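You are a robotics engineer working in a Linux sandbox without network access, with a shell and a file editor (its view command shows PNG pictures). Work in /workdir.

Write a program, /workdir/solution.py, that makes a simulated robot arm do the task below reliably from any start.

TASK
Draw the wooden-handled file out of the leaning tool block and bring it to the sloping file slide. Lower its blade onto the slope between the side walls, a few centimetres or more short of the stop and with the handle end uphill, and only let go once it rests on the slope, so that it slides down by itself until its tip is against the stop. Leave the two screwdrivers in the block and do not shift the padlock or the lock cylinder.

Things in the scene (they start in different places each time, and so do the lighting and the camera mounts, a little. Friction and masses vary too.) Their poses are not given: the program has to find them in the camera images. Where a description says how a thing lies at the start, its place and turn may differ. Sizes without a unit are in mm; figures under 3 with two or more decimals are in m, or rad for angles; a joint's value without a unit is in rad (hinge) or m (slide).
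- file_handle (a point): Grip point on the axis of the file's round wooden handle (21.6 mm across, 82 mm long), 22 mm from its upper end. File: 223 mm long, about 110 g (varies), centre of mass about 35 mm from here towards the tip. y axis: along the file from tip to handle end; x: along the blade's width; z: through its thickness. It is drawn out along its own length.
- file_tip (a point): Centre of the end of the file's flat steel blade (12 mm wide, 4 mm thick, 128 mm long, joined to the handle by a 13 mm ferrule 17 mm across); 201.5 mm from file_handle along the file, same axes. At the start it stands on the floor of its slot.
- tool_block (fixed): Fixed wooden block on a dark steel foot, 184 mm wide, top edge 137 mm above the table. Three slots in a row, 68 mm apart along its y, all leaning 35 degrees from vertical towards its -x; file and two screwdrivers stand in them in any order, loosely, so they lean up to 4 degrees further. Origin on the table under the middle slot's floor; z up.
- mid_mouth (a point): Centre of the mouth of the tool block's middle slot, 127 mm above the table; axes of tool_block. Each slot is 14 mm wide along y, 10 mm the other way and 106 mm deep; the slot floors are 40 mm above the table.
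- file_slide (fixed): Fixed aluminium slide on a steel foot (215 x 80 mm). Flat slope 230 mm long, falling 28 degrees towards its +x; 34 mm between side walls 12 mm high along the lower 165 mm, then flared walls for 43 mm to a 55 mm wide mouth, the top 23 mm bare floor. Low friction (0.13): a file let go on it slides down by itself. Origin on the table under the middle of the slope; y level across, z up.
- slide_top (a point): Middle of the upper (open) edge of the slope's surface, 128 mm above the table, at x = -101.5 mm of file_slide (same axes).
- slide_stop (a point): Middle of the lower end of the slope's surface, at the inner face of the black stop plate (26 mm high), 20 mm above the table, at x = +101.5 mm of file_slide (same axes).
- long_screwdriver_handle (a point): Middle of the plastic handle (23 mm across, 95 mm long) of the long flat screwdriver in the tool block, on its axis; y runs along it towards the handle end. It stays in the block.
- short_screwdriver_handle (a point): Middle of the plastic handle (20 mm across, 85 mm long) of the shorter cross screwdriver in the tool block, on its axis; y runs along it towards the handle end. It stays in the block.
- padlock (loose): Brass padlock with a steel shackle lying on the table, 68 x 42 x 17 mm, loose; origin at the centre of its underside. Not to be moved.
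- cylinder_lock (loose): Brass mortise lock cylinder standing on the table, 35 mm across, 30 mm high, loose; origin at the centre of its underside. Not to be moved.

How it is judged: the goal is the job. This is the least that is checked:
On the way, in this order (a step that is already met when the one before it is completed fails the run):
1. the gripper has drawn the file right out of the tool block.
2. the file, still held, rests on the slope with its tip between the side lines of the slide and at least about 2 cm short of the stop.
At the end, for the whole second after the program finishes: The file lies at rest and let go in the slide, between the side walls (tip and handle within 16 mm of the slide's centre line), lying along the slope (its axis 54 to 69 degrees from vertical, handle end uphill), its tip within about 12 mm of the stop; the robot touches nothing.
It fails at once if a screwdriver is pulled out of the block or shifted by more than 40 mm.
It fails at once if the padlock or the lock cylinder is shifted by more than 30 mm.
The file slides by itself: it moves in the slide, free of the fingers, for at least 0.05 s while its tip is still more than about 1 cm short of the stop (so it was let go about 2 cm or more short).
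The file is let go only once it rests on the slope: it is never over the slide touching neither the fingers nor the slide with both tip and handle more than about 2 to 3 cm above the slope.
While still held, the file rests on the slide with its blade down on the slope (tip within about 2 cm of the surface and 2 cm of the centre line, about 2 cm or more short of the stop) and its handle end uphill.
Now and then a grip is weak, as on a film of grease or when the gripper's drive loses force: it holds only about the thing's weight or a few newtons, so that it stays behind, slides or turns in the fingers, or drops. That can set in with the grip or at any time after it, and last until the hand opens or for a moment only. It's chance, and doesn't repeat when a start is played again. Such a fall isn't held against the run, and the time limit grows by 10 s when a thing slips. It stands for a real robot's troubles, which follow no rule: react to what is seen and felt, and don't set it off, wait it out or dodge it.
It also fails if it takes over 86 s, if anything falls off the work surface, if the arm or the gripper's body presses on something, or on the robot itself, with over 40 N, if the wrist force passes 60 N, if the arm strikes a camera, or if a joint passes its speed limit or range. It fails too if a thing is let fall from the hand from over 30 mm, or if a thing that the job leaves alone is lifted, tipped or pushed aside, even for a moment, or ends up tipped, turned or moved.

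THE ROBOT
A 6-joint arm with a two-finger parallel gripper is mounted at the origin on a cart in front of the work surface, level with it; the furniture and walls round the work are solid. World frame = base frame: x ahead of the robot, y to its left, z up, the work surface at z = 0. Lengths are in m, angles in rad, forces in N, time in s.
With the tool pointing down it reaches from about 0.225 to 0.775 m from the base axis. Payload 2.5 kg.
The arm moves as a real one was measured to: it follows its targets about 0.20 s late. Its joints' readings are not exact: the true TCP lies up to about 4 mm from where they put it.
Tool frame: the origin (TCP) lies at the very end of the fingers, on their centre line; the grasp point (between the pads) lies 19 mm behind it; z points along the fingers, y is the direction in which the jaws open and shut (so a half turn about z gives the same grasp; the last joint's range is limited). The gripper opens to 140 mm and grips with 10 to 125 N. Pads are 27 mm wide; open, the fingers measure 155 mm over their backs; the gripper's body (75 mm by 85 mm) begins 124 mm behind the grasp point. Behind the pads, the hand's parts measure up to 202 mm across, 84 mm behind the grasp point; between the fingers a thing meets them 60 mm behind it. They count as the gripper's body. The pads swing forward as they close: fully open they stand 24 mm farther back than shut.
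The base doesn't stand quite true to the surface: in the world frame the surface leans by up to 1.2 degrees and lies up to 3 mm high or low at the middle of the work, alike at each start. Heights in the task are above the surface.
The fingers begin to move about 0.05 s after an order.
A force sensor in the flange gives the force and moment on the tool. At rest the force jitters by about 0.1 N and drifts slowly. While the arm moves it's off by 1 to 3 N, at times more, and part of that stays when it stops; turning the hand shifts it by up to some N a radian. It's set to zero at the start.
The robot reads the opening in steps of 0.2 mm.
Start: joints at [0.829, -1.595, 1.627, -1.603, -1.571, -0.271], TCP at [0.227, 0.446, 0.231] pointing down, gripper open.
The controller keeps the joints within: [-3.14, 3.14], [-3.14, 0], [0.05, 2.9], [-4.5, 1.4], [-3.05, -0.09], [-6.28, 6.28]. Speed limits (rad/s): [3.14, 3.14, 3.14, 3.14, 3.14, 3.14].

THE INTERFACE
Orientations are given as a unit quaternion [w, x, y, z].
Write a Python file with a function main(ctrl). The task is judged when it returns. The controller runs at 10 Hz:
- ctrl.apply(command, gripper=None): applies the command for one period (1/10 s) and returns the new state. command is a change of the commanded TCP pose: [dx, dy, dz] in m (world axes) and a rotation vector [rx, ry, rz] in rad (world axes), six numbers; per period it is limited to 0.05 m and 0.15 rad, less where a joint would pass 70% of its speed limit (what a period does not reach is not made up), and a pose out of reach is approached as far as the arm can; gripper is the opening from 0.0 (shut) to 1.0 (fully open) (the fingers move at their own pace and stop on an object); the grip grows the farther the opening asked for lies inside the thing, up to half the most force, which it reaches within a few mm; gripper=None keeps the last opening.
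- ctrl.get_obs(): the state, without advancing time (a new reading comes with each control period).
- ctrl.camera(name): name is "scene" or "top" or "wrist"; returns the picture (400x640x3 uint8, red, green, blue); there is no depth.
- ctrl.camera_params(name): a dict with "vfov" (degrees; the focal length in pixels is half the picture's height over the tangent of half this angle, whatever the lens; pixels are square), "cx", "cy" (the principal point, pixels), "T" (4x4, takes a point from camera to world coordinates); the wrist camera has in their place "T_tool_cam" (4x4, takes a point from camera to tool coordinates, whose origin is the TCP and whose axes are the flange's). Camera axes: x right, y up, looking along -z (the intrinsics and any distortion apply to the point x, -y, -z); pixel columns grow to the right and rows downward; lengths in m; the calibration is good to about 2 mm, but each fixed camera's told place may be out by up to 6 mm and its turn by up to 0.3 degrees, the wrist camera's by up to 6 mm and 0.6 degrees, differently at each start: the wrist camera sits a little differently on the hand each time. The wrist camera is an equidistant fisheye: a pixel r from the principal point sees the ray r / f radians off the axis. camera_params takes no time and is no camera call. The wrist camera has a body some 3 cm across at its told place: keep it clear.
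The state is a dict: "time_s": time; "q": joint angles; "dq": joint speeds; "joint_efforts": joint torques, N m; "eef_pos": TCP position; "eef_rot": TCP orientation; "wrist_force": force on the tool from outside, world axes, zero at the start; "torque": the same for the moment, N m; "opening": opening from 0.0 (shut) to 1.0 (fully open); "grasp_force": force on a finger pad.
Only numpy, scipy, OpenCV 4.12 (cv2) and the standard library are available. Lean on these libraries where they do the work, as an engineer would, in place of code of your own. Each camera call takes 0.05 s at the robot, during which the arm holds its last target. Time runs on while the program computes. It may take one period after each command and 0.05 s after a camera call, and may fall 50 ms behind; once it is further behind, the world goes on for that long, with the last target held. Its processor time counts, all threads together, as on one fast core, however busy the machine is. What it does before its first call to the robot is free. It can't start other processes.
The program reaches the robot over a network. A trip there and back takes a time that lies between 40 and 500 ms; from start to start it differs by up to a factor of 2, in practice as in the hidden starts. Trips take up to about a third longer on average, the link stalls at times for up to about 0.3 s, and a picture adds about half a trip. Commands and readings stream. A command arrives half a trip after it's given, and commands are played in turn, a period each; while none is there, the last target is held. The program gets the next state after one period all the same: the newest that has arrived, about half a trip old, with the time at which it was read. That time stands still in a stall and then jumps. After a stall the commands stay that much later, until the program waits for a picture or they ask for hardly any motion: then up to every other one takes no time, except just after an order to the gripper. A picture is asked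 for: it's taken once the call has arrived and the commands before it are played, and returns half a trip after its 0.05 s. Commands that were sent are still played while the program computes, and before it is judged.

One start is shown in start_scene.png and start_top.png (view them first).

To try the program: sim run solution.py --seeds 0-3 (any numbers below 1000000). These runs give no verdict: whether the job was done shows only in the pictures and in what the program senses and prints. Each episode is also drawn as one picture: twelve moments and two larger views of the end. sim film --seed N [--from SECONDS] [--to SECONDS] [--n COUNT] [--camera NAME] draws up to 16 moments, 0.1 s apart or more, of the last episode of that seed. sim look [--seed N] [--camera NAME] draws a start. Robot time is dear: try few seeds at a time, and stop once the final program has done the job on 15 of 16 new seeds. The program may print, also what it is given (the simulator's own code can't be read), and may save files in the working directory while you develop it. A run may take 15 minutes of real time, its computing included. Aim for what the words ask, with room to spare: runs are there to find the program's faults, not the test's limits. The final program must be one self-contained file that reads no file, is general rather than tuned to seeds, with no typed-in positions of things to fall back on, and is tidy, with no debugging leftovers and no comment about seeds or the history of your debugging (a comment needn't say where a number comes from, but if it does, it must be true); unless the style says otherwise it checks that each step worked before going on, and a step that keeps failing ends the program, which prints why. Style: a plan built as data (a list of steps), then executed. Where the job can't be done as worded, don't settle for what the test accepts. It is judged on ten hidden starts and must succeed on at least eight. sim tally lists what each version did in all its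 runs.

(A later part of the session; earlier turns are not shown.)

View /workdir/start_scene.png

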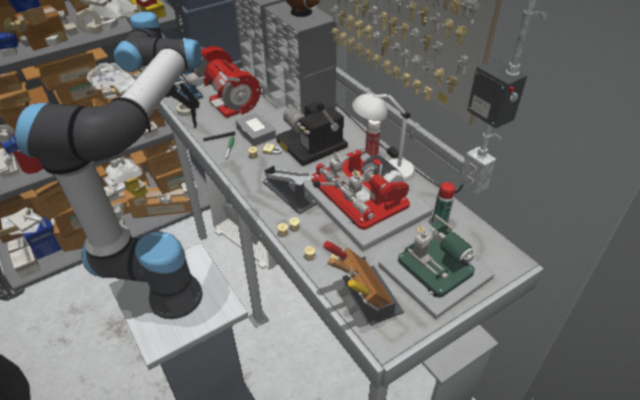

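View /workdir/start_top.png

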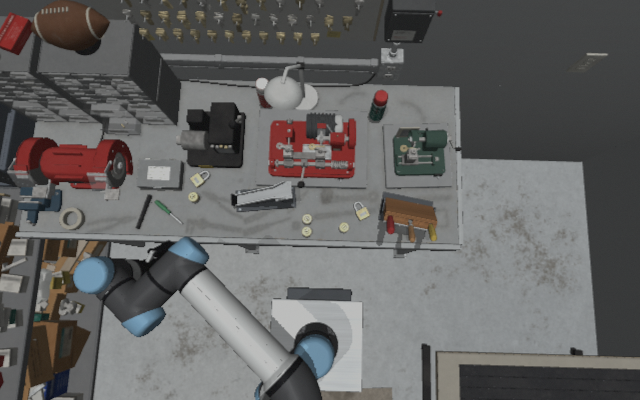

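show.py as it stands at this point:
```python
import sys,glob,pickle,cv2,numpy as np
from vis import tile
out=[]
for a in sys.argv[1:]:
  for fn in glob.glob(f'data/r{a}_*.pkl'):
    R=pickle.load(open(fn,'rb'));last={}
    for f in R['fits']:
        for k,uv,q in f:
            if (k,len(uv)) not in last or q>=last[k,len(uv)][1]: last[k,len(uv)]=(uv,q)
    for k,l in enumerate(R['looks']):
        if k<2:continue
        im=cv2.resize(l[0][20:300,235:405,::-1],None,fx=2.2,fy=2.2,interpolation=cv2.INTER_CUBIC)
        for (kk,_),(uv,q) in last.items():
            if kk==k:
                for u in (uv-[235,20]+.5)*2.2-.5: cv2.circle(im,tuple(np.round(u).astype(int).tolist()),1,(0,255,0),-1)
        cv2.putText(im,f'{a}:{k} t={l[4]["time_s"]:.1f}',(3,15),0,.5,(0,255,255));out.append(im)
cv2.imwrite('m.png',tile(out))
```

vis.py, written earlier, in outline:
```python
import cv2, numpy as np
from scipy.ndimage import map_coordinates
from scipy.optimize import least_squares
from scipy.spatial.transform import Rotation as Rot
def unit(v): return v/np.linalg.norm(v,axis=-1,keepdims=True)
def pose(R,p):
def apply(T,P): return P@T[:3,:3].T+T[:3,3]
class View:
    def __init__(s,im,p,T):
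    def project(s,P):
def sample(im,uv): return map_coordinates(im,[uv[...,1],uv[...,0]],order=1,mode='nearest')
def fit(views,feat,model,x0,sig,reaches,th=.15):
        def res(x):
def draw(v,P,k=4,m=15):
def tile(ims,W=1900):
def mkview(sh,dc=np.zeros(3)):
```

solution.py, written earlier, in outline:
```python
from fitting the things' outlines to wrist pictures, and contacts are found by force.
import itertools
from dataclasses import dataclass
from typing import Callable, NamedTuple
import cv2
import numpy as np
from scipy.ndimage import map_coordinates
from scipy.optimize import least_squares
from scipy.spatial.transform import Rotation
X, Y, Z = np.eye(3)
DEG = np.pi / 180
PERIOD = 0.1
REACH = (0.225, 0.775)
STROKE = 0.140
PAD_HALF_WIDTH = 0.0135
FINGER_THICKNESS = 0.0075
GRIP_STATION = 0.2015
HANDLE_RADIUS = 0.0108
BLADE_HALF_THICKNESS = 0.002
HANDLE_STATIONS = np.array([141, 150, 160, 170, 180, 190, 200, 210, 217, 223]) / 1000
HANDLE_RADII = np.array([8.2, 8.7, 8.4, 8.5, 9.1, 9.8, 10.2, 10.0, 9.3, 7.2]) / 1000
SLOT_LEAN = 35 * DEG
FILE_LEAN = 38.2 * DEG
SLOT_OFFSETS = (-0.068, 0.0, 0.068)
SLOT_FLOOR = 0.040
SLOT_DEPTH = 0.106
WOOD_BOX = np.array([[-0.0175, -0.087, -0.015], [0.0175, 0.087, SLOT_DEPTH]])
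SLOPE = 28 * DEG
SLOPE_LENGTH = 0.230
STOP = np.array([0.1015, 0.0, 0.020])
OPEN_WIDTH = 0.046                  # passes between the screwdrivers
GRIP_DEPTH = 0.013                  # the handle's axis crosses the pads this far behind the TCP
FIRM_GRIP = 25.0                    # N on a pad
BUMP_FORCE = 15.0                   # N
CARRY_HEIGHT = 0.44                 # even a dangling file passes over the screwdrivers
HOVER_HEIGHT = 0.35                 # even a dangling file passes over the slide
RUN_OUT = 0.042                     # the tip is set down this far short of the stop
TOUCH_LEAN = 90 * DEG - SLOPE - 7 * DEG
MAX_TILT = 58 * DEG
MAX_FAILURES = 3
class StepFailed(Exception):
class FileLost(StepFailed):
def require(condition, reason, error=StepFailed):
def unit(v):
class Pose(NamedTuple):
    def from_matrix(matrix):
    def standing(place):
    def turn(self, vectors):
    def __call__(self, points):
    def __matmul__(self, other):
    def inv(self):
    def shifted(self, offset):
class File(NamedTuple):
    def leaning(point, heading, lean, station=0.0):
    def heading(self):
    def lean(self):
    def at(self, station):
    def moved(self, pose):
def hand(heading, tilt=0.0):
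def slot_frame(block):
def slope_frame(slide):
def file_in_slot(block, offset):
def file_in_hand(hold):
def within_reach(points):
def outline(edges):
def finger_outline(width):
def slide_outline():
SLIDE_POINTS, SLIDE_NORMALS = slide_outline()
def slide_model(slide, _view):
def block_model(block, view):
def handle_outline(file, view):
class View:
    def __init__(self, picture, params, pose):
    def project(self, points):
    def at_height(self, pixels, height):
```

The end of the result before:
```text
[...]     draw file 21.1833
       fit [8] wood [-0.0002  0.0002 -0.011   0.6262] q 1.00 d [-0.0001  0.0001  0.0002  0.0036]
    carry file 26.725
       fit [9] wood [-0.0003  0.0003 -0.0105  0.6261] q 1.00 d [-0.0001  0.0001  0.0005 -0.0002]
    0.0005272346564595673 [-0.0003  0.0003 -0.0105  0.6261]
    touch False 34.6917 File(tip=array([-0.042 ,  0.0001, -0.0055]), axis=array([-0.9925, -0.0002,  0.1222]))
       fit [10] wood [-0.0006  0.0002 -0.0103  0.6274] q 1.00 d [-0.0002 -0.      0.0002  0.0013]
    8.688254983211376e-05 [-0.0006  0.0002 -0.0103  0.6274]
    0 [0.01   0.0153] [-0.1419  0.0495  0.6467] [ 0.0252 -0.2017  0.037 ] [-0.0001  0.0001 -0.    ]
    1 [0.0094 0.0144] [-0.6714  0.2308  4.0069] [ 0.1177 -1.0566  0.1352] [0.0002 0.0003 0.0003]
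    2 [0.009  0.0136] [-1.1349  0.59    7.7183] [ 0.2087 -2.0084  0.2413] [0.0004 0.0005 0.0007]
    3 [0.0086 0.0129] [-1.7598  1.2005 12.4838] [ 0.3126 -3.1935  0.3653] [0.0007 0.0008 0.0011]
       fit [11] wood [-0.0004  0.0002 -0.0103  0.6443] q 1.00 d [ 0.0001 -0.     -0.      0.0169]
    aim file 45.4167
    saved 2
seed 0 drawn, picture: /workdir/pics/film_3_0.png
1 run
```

```bash
cd /workdir; python3 show.py 2
```

View /workdir/m.png

View /workdir/pics/film_3_0.png

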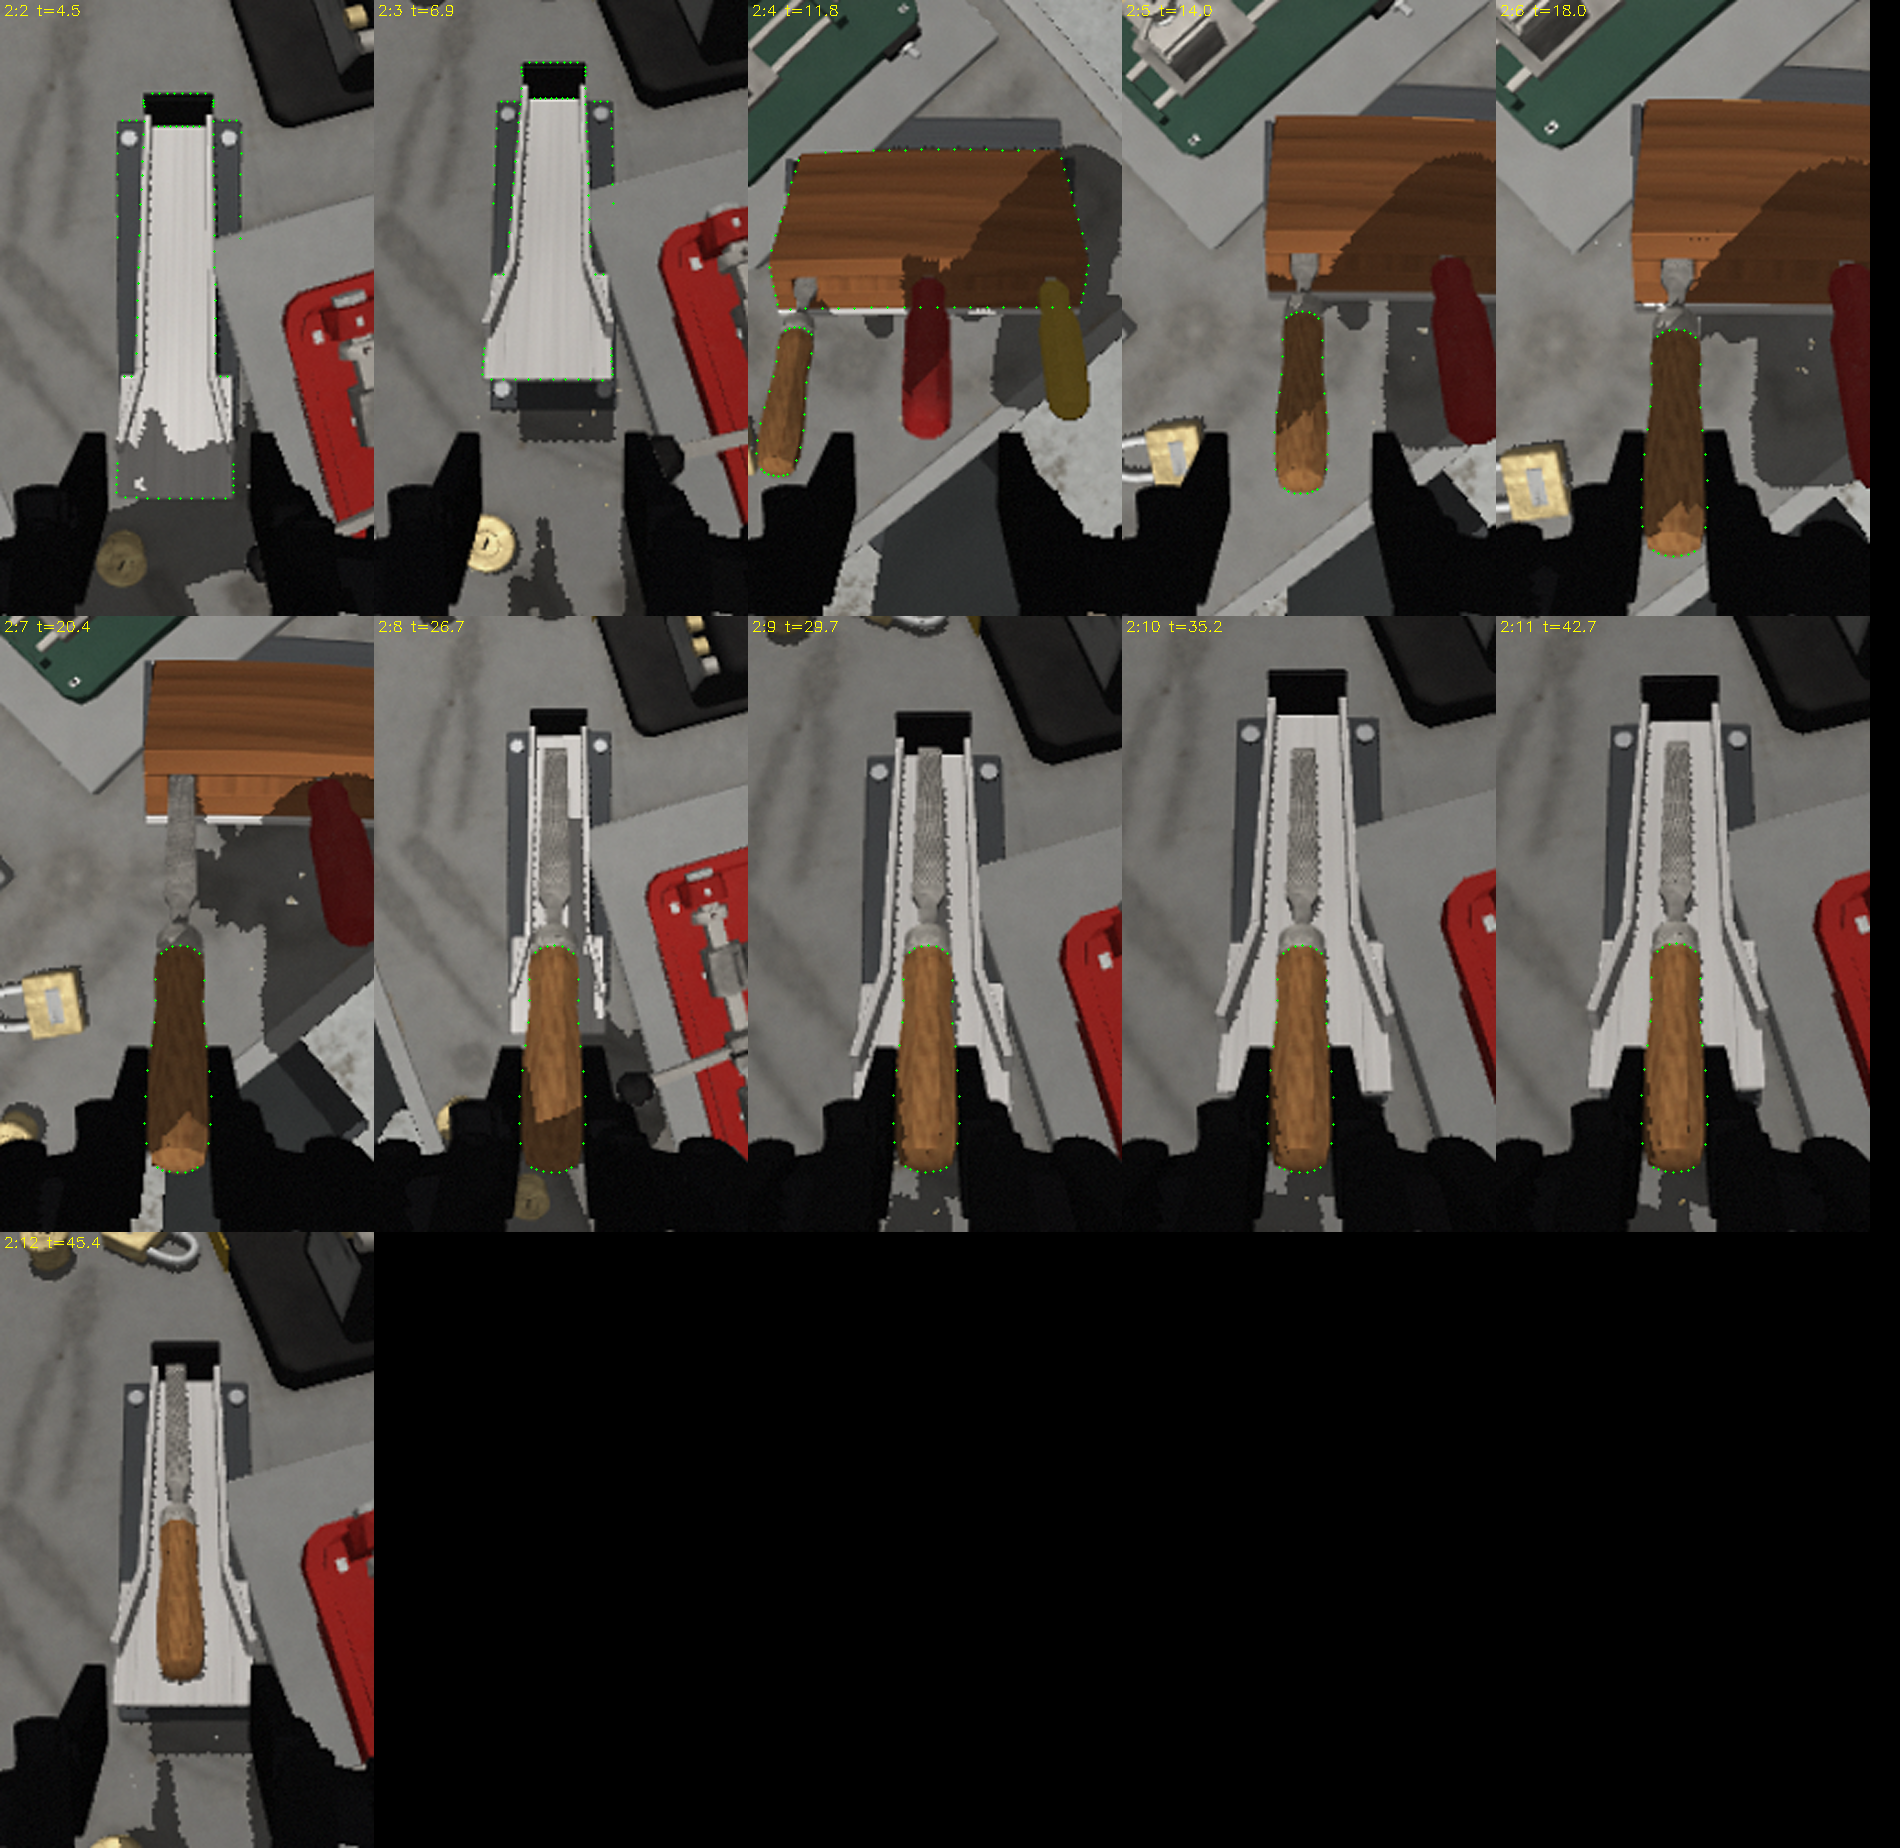

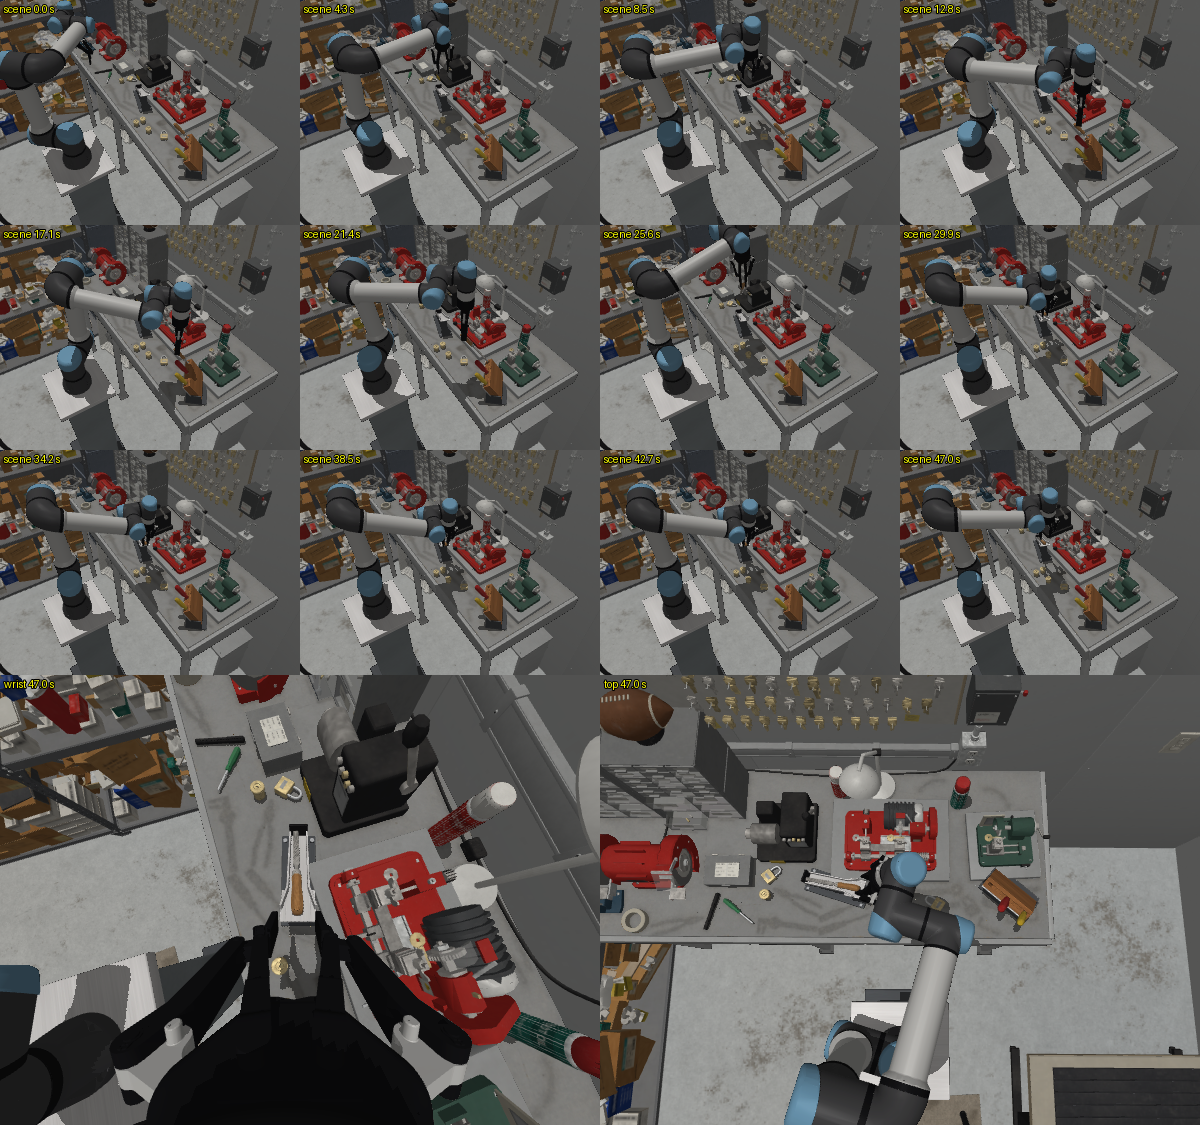

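```bash
cd /workdir; cat > t6.py <<'E'
from solution import *
import solution as S,pickle,glob
from vis import draw,tile
np.set_printoptions(precision=4,suppress=True,linewidth=200)
R=pickle.load(open(glob.glob('data/r2_*')[0],'rb'))
def V(k):
    p,pa,q,t,st=R['looks'][k];v=View(p,pa,Pose(Rotation.from_quat(q),t));v.im=p
    return v,Pose(Rotation.from_quat(st['eef_rot'],scalar_first=True),st['eef_pos'])
def blade(f,v):
    ac=unit(np.cross(f.axis,Z));up=np.cross(ac,f.axis)
    return outline([(f.tip-.004*ac+.002*up,f.tip+.004*ac+.002*up,f.axis,7)]+[(f.at(.005)+s*.006*ac,f.at(.1)+s*.006*ac,-s*ac,10) for s in(1,-1)])
out=[]
for k in (8,10,11):
    v,tool=V(k)
    for a in (.626,.65,.667,.68):
        h=np.array([-.0006,.0002,-.0103,a]);f=file_in_hand(h).moved(tool)
        P,N=blade(f,v);px,o,ok=v.snap('light',P,N,8);print(k,a,((px-v.project(P))*o).sum(1)[:7].mean())
    f=file_in_hand(np.array([-.0006,.0002,-.0103,.626])).moved(tool)
    out.append(draw(v,np.vstack([blade(f,v)[0],handle_outline(f,v)[0]]),6))
v,tool=V(12);slide=np.array([0.5272,0.2165,-0.0065,1.2703]);sl=slope_frame(slide)
print(fit([v],'light',slide_model,slide,[.005,.005,.005,.03],(4,2)))
g=File(np.array([0,0,.0108]),-X).moved(sl)
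f,q=fit_file([v],g,GRIP_STATION,[.01,.01,.01,.05,.05]);print(f.moved(sl.inv()),q)
out.append(draw(v,np.vstack([blade(f,v)[0],handle_outline(f,v)[0]]),6))
cv2.imwrite('m.png',tile(out))
for o,p in R['log']:
    if 14.5<o['time_s']<22 or 31<o['time_s']<35.3: print(round(o['time_s'],2),o['eef_pos'],o['wrist_force'],o['torque'],round(o['opening']*140,1),round(o['grasp_force'],1))
E
python3 t6.py
```

View /workdir/m.png

```text
8 0.626 -7.799097498810758
8 0.65 -4.427286594846771
8 0.667 -1.8199485102477688
8 0.68 0.14796167004099955
10 0.626 -7.766693497609508
10 0.65 -4.37886930478015
10 0.667 -1.7781633456289356
10 0.68 0.19167102937660924
11 0.626 -5.544629539317319
11 0.65 -7.37247571057459
11 0.667 -4.788361376568239
11 0.68 -2.8126094317470662
(array([ 0.5271,  0.2165, -0.0059,  1.2593]), np.float64(0.90625))
File(tip=array([0.0042, 0.0068, 0.0017]), axis=array([-0.999 , -0.0311,  0.0328])) 1.0
14.57 [ 0.4722 -0.2375  0.2432] [  6.199  -12.5633   0.2223] [-0.45   -0.2174 -0.1235] 46.0 0.0
14.66 [ 0.4723 -0.2374  0.2433] [  5.9525 -12.5548  -0.0521] [-0.4476 -0.2221 -0.1431] 46.0 0.0
14.74 [ 0.4723 -0.2374  0.2433] [  6.1665 -12.5802  -0.2859] [-0.4396 -0.2152 -0.1366] 46.0 0.0
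14.89 [ 0.4724 -0.2373  0.2436] [  6.1485 -12.5404   0.29  ] [-0.4428 -0.2281 -0.1304] 46.0 0.0
14.97 [ 0.4724 -0.2374  0.2437] [  6.2608 -12.4667  -0.0705] [-0.4457 -0.2214 -0.1334] 46.0 0.0
15.06 [ 0.4724 -0.2373  0.2437] [  6.2434 -12.18    -0.0958] [-0.4426 -0.2235 -0.1335] 46.0 0.0
15.18 [ 0.4725 -0.2373  0.2439] [  6.1788 -12.4815   0.1916] [-0.4477 -0.2314 -0.1276] 46.0 0.0
15.28 [ 0.4725 -0.2373  0.244 ] [  6.3409 -12.6769   0.2522] [-0.4551 -0.229  -0.1389] 46.0 0.0
15.39 [ 0.4726 -0.2373  0.2418] [  6.3943 -12.7641   0.3102] [-0.4499 -0.2158 -0.1296] 46.0 0.0
15.45 [ 0.4726 -0.2373  0.2396] [  6.7256 -12.0737   0.4518] [-0.4358 -0.2347 -0.1265] 46.0 0.0
15.54 [ 0.4726 -0.2373  0.2354] [  6.3863 -12.7113   0.1841] [-0.4544 -0.2296 -0.1336] 46.0 0.0
15.69 [ 0.4726 -0.2373  0.2276] [  6.7869 -12.4451  -0.0805] [-0.4317 -0.2479 -0.1353] 46.0 0.0
15.76 [ 0.4726 -0.2373  0.2239] [  7.1391 -12.225    0.0987] [-0.4318 -0.2349 -0.117 ] 46.0 0.0
15.88 [ 0.4726 -0.2373  0.2171] [  6.8229 -12.225    0.0256] [-0.4338 -0.2305 -0.1301] 46.0 0.0
15.98 [ 0.4726 -0.2373  0.2116] [  6.6322 -12.0942   0.0964] [-0.4359 -0.2257 -0.1289] 46.0 0.0
16.07 [ 0.4726 -0.2373  0.2066] [  6.6807 -12.4257   0.2996] [-0.4441 -0.2272 -0.1237] 46.0 0.0
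16.17 [ 0.4726 -0.2373  0.2018] [  6.5429 -12.5405   0.1482] [-0.4444 -0.2438 -0.1348] 46.0 0.0
16.27 [ 0.4726 -0.2373  0.196 ] [  6.6515 -12.5505   0.0251] [-0.4331 -0.2355 -0.1323] 46.0 0.0
16.39 [ 0.4725 -0.2372  0.1915] [  6.2094 -12.6783   0.0031] [-0.4532 -0.2281 -0.1354] 46.0 0.0
16.49 [ 0.4725 -0.2372  0.19  ] [  6.7354 -12.4061  -0.1144] [-0.4343 -0.239  -0.1229] 46.0 0.0
16.58 [ 0.4725 -0.2372  0.1894] [  6.6904 -12.258    0.0812] [-0.4366 -0.2394 -0.1233] 46.0 0.0
16.66 [ 0.4725 -0.2373  0.1892] [  6.6529 -12.2868   0.0472] [-0.4338 -0.2428 -0.1227] 46.0 0.0
16.76 [ 0.4725 -0.2372  0.1891] [  6.5401 -12.0611  -0.0211] [-0.4318 -0.2428 -0.1365] 46.0 0.0
16.88 [ 0.4726 -0.2372  0.1891] [  6.7614 -12.2632   0.0005] [-0.4418 -0.2331 -0.1257] 46.0 0.0
16.99 [ 0.4726 -0.2373  0.1891] [  6.605  -12.3765   0.0326] [-0.4271 -0.2409 -0.1339] 42.0 0.0
17.08 [ 0.4725 -0.2373  0.189 ] [  3.6135 -11.71     5.6725] [-0.36    0.9137 -0.3227] 19.9 27.4
17.15 [ 0.4724 -0.2375  0.1892] [  4.1797 -13.0524   2.73  ] [-0.655   0.5527 -0.2   ] 18.3 60.8
17.29 [ 0.4724 -0.2375  0.1892] [  4.4777 -13.1298   2.8807] [-0.6652  0.5367 -0.1875] 18.3 60.8
17.38 [ 0.4724 -0.2375  0.1892] [  4.7012 -12.838    2.9313] [-0.6536  0.5293 -0.1929] 18.3 60.8
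17.99 [ 0.4724 -0.2375  0.1893] [  4.565  -12.7229   2.9056] [-0.6507  0.5353 -0.2029] 18.3 60.8
18.07 [ 0.4724 -0.2375  0.1892] [  4.5808 -12.8149   2.9167] [-0.6377  0.5343 -0.1944] 18.3 60.8
18.19 [ 0.4724 -0.2375  0.1892] [  4.4231 -12.8443   2.9612] [-0.6417  0.5339 -0.1945] 18.3 60.8
18.24 [ 0.4724 -0.2375  0.1893] [  4.5459 -12.8799   2.6133] [-0.6542  0.5287 -0.1767] 18.3 60.8
18.35 [ 0.4723 -0.2374  0.1893] [  5.9158 -14.0328   0.4058] [-1.0425  0.0789 -0.1869] 18.3 60.8
18.49 [ 0.4705 -0.2358  0.1923] [  6.5305 -14.0263  -1.5669] [-1.0614 -0.1236 -0.2067] 18.3 60.9
18.58 [ 0.4682 -0.2339  0.1963] [  6.0592 -13.5218  -1.5986] [-0.8816 -0.0066 -0.2085] 18.3 60.9
18.67 [ 0.4659 -0.232   0.2003] [  5.8321 -13.2736  -1.9172] [-0.7542  0.0143 -0.2039] 18.3 60.9
18.79 [ 0.4627 -0.2292  0.206 ] [  6.5848 -12.9714  -1.4789] [-0.6532 -0.0869 -0.1819] 18.3 60.8
18.89 [ 0.4599 -0.2268  0.2109] [  6.9368 -12.8502  -1.5073] [-0.5727 -0.153  -0.1613] 18.3 60.8
18.98 [ 0.4574 -0.2247  0.2154] [  6.0636 -12.8564  -1.8777] [-0.5112 -0.174  -0.1377] 18.3 60.8
19.08 [ 0.4541 -0.2219  0.2212] [  6.3419 -12.4638  -1.8152] [-0.4385 -0.2342 -0.1272] 18.3 60.8
19.19 [ 0.4508 -0.2191  0.2271] [  6.0373 -12.2329  -1.4449] [-0.4271 -0.211  -0.1363] 18.3 60.8
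19.28 [ 0.4479 -0.2167  0.2322] [  6.0916 -12.4515  -1.786 ] [-0.4419 -0.2126 -0.1312] 18.3 60.8
19.36 [ 0.4456 -0.2147  0.2363] [  6.0956 -12.9679  -2.5306] [-0.4493 -0.2015 -0.145 ] 18.3 60.8
19.46 [ 0.4424 -0.2121  0.2417] [  6.3371 -12.2242  -1.3267] [-0.4204 -0.2014 -0.1332] 18.3 60.8
19.58 [ 0.4397 -0.2098  0.2467] [  6.8879 -12.0529  -1.2286] [-0.396  -0.1892 -0.1353] 18.3 60.8
19.68 [ 0.4388 -0.2091  0.2482] [  6.4462 -12.3237  -1.4211] [-0.4128 -0.2021 -0.128 ] 18.3 60.8
19.79 [ 0.4384 -0.2087  0.2489] [  6.4436 -12.2379  -1.2372] [-0.4209 -0.213  -0.1391] 18.3 60.8
20.36 [ 0.4382 -0.2085  0.2491] [  6.6138 -12.1246  -1.3092] [-0.4332 -0.2241 -0.1406] 18.3 60.9
20.46 [ 0.4381 -0.2085  0.2491] [  6.7089 -12.3616  -1.3561] [-0.4342 -0.2178 -0.1305] 18.3 60.9
20.59 [ 0.4382 -0.2085  0.2492] [  6.9729 -12.4921  -1.3112] [-0.431  -0.2267 -0.1292] 18.3 60.9
20.68 [ 0.4381 -0.2086  0.2491] [  6.7413 -12.5411  -1.136 ] [-0.431  -0.2176 -0.1312] 18.3 60.9
20.77 [ 0.4379 -0.2084  0.2494] [  6.6825 -12.5408  -1.7348] [-0.4621 -0.257  -0.1362] 18.3 60.9
20.88 [ 0.4361 -0.2069  0.2525] [  6.6667 -12.7511  -1.7959] [-0.4552 -0.2355 -0.1355] 18.3 60.9
20.97 [ 0.4341 -0.2051  0.2563] [  6.9428 -12.8447  -1.8981] [-0.4335 -0.2337 -0.1329] 18.3 60.9
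21.08 [ 0.4306 -0.2023  0.2624] [  6.8632 -12.9491  -1.5471] [-0.4388 -0.2133 -0.1344] 18.3 60.9
21.18 [ 0.4275 -0.1997  0.2678] [  6.5531 -12.3531  -1.315 ] [-0.4434 -0.2154 -0.1292] 18.3 60.9
21.28 [ 0.4244 -0.1971  0.2734] [  6.5884 -11.651   -1.4613] [-0.4204 -0.2093 -0.1249] 18.3 60.9
21.39 [ 0.4209 -0.1942  0.2795] [  6.4877 -12.4078  -1.4948] [-0.4396 -0.2176 -0.1331] 18.3 60.9
21.49 [ 0.4177 -0.1915  0.2851] [  6.2514 -12.3624  -1.7473] [-0.431  -0.2038 -0.1288] 18.3 60.9
21.59 [ 0.415  -0.1892  0.2906] [  6.4297 -12.3018  -1.7228] [-0.404  -0.187  -0.1341] 18.3 60.9
21.66 [ 0.4138 -0.1883  0.294 ] [  6.2927 -11.8323  -2.1499] [-0.4106 -0.1794 -0.1325] 18.3 60.9
21.79 [ 0.4129 -0.1874  0.3033] [  6.5012 -11.7499  -1.8679] [-0.4139 -0.2092 -0.1249] 18.3 60.9
21.89 [ 0.4127 -0.1873  0.3136] [  6.5176 -12.7775  -2.4145] [-0.4285 -0.2092 -0.1299] 18.3 60.9
21.98 [ 0.4127 -0.1873  0.3246] [  6.1383 -12.4428  -1.5764] [-0.433  -0.2072 -0.1362] 18.3 60.9
31.02 [0.4999 0.1294 0.1493] [-1.3624  0.0597  1.8076] [-0.7317  0.2859  0.0152] 18.3 61.0
31.09 [0.4999 0.1293 0.1492] [-1.3837  0.0445  1.6563] [-0.7212  0.2958  0.0158] 18.3 61.0
31.18 [0.4998 0.1292 0.1489] [-1.3943  0.3402  1.8918] [-0.7315  0.2864  0.0292] 18.3 61.0
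31.32 [0.4997 0.1289 0.1483] [-1.3149  0.2031  1.8719] [-0.7283  0.2936  0.02  ] 18.3 61.0
31.39 [0.4997 0.1287 0.148 ] [-1.585   0.1422  1.9505] [-0.7332  0.2687  0.0168] 18.3 61.0
31.5 [0.4996 0.1285 0.1475] [-1.4953  0.2204  1.8649] [-0.7362  0.2892  0.0134] 18.3 61.0
31.61 [0.4995 0.1283 0.1471] [-1.525   0.3386  1.9808] [-0.7255  0.2987  0.0159] 18.3 61.0
31.73 [0.4995 0.128  0.1466] [-1.6484  0.0347  1.784 ] [-0.734   0.3024  0.0233] 18.3 61.0
31.82 [0.4994 0.1278 0.1462] [-1.375   0.1606  2.1122] [-0.7296  0.2957  0.0287] 18.3 61.0
31.82 [0.4994 0.1278 0.1462] [-1.375   0.1606  2.1122] [-0.7296  0.2957  0.0287] 18.3 61.0
32.01 [0.4993 0.1274 0.1454] [-1.7309  0.2683  1.9847] [-0.7289  0.2864  0.0153] 18.3 61.0
32.11 [0.4992 0.1272 0.145 ] [-1.4938  0.2213  1.8041] [-0.7233  0.2881  0.0099] 18.3 61.0
32.21 [0.4991 0.127  0.1446] [-1.5229  0.1042  2.0357] [-0.7292  0.2944  0.0253] 18.3 61.0
32.33 [0.4991 0.1268 0.1442] [-1.7071  0.1318  1.8849] [-0.7207  0.2852  0.0252] 18.3 61.0
32.42 [0.499  0.1266 0.1438] [-1.4386  0.2304  1.918 ] [-0.7238  0.2887  0.0157] 18.3 61.0
32.52 [0.499  0.1264 0.1434] [-1.6882  0.2851  1.6846] [-0.7328  0.2852  0.0222] 18.3 61.0
32.61 [0.4989 0.1263 0.143 ] [-1.6091 -0.0843  1.9591] [-0.747   0.2947  0.0252] 18.3 61.0
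32.69 [0.4988 0.126  0.1427] [-1.9934 -0.061   2.0812] [-0.7302  0.296   0.0212] 18.3 61.0
32.82 [0.4988 0.1258 0.1422] [-1.6851  0.0758  2.1509] [-0.7254  0.2982  0.0229] 18.3 61.0
32.88 [0.4987 0.1256 0.1419] [-1.7942 -0.0223  1.9476] [-0.7308  0.2917  0.0365] 18.3 61.0
32.98 [0.4987 0.1254 0.1414] [-1.9489  0.1675  2.2302] [-0.7243  0.3003  0.0176] 18.3 61.0
33.09 [0.4986 0.1252 0.141 ] [-1.6202  0.2674  2.1048] [-0.7294  0.2991  0.0158] 18.3 61.0
33.19 [0.4985 0.125  0.1405] [-1.3496  0.2329  2.2207] [-0.723   0.2996  0.02  ] 18.3 61.0
33.33 [0.4984 0.1247 0.14  ] [-1.3761  0.2289  1.9975] [-0.7219  0.2942  0.0284] 18.3 61.0
33.41 [0.4984 0.1245 0.1397] [-1.3262  0.207   1.8726] [-0.7281  0.2912  0.0197] 18.3 61.0
33.52 [0.4983 0.1242 0.1391] [-1.6806  0.4199  1.9506] [-0.7269  0.2955  0.0259] 18.3 61.0
33.62 [0.4982 0.124  0.1387] [-1.746   0.6532  1.7701] [-0.7234  0.2983  0.0212] 18.3 61.0
33.68 [0.4982 0.1239 0.1384] [-1.5473  0.2132  1.8097] [-0.7278  0.2885  0.0222] 18.3 61.0
33.77 [0.4981 0.1237 0.138 ] [-1.391   0.2355  1.8598] [-0.7223  0.3003  0.0307] 18.3 61.0
33.86 [0.4981 0.1235 0.1377] [-1.6219  0.067   1.9706] [-0.73    0.2953  0.022 ] 18.3 61.0
34.01 [0.4979 0.1232 0.137 ] [-1.5485 -0.0993  1.9088] [-0.7308  0.2969  0.0114] 18.3 61.0
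34.11 [0.4979 0.1229 0.1366] [-1.844   0.3566  2.0104] [-0.727   0.2974  0.0164] 18.3 61.0
34.22 [0.4978 0.1227 0.1362] [-1.8791  0.1229  1.8052] [-0.7319  0.2949  0.0139] 18.3 61.0
34.31 [0.4977 0.1225 0.1358] [-1.735   0.2072  1.9051] [-0.7228  0.2871  0.0082] 18.3 61.0
34.39 [0.4977 0.1223 0.1354] [-1.6357  0.0161  1.868 ] [-0.7233  0.2959  0.0219] 18.3 61.0
34.39 [0.4977 0.1223 0.1354] [-1.6357  0.0161  1.868 ] [-0.7233  0.2959  0.0219] 18.3 61.0
34.61 [0.4975 0.1219 0.1345] [-1.6837  0.0314  1.9747] [-0.7288  0.2835  0.0142] 18.3 61.0
34.69 [0.4975 0.1217 0.1341] [-1.6563  0.126   2.2088] [-0.7201  0.2942  0.0204] 18.3 61.0
35.25 [0.4974 0.1214 0.1336] [-1.6782  0.1645  2.2971] [-0.7262  0.2871  0.0241] 18.3 61.0
```

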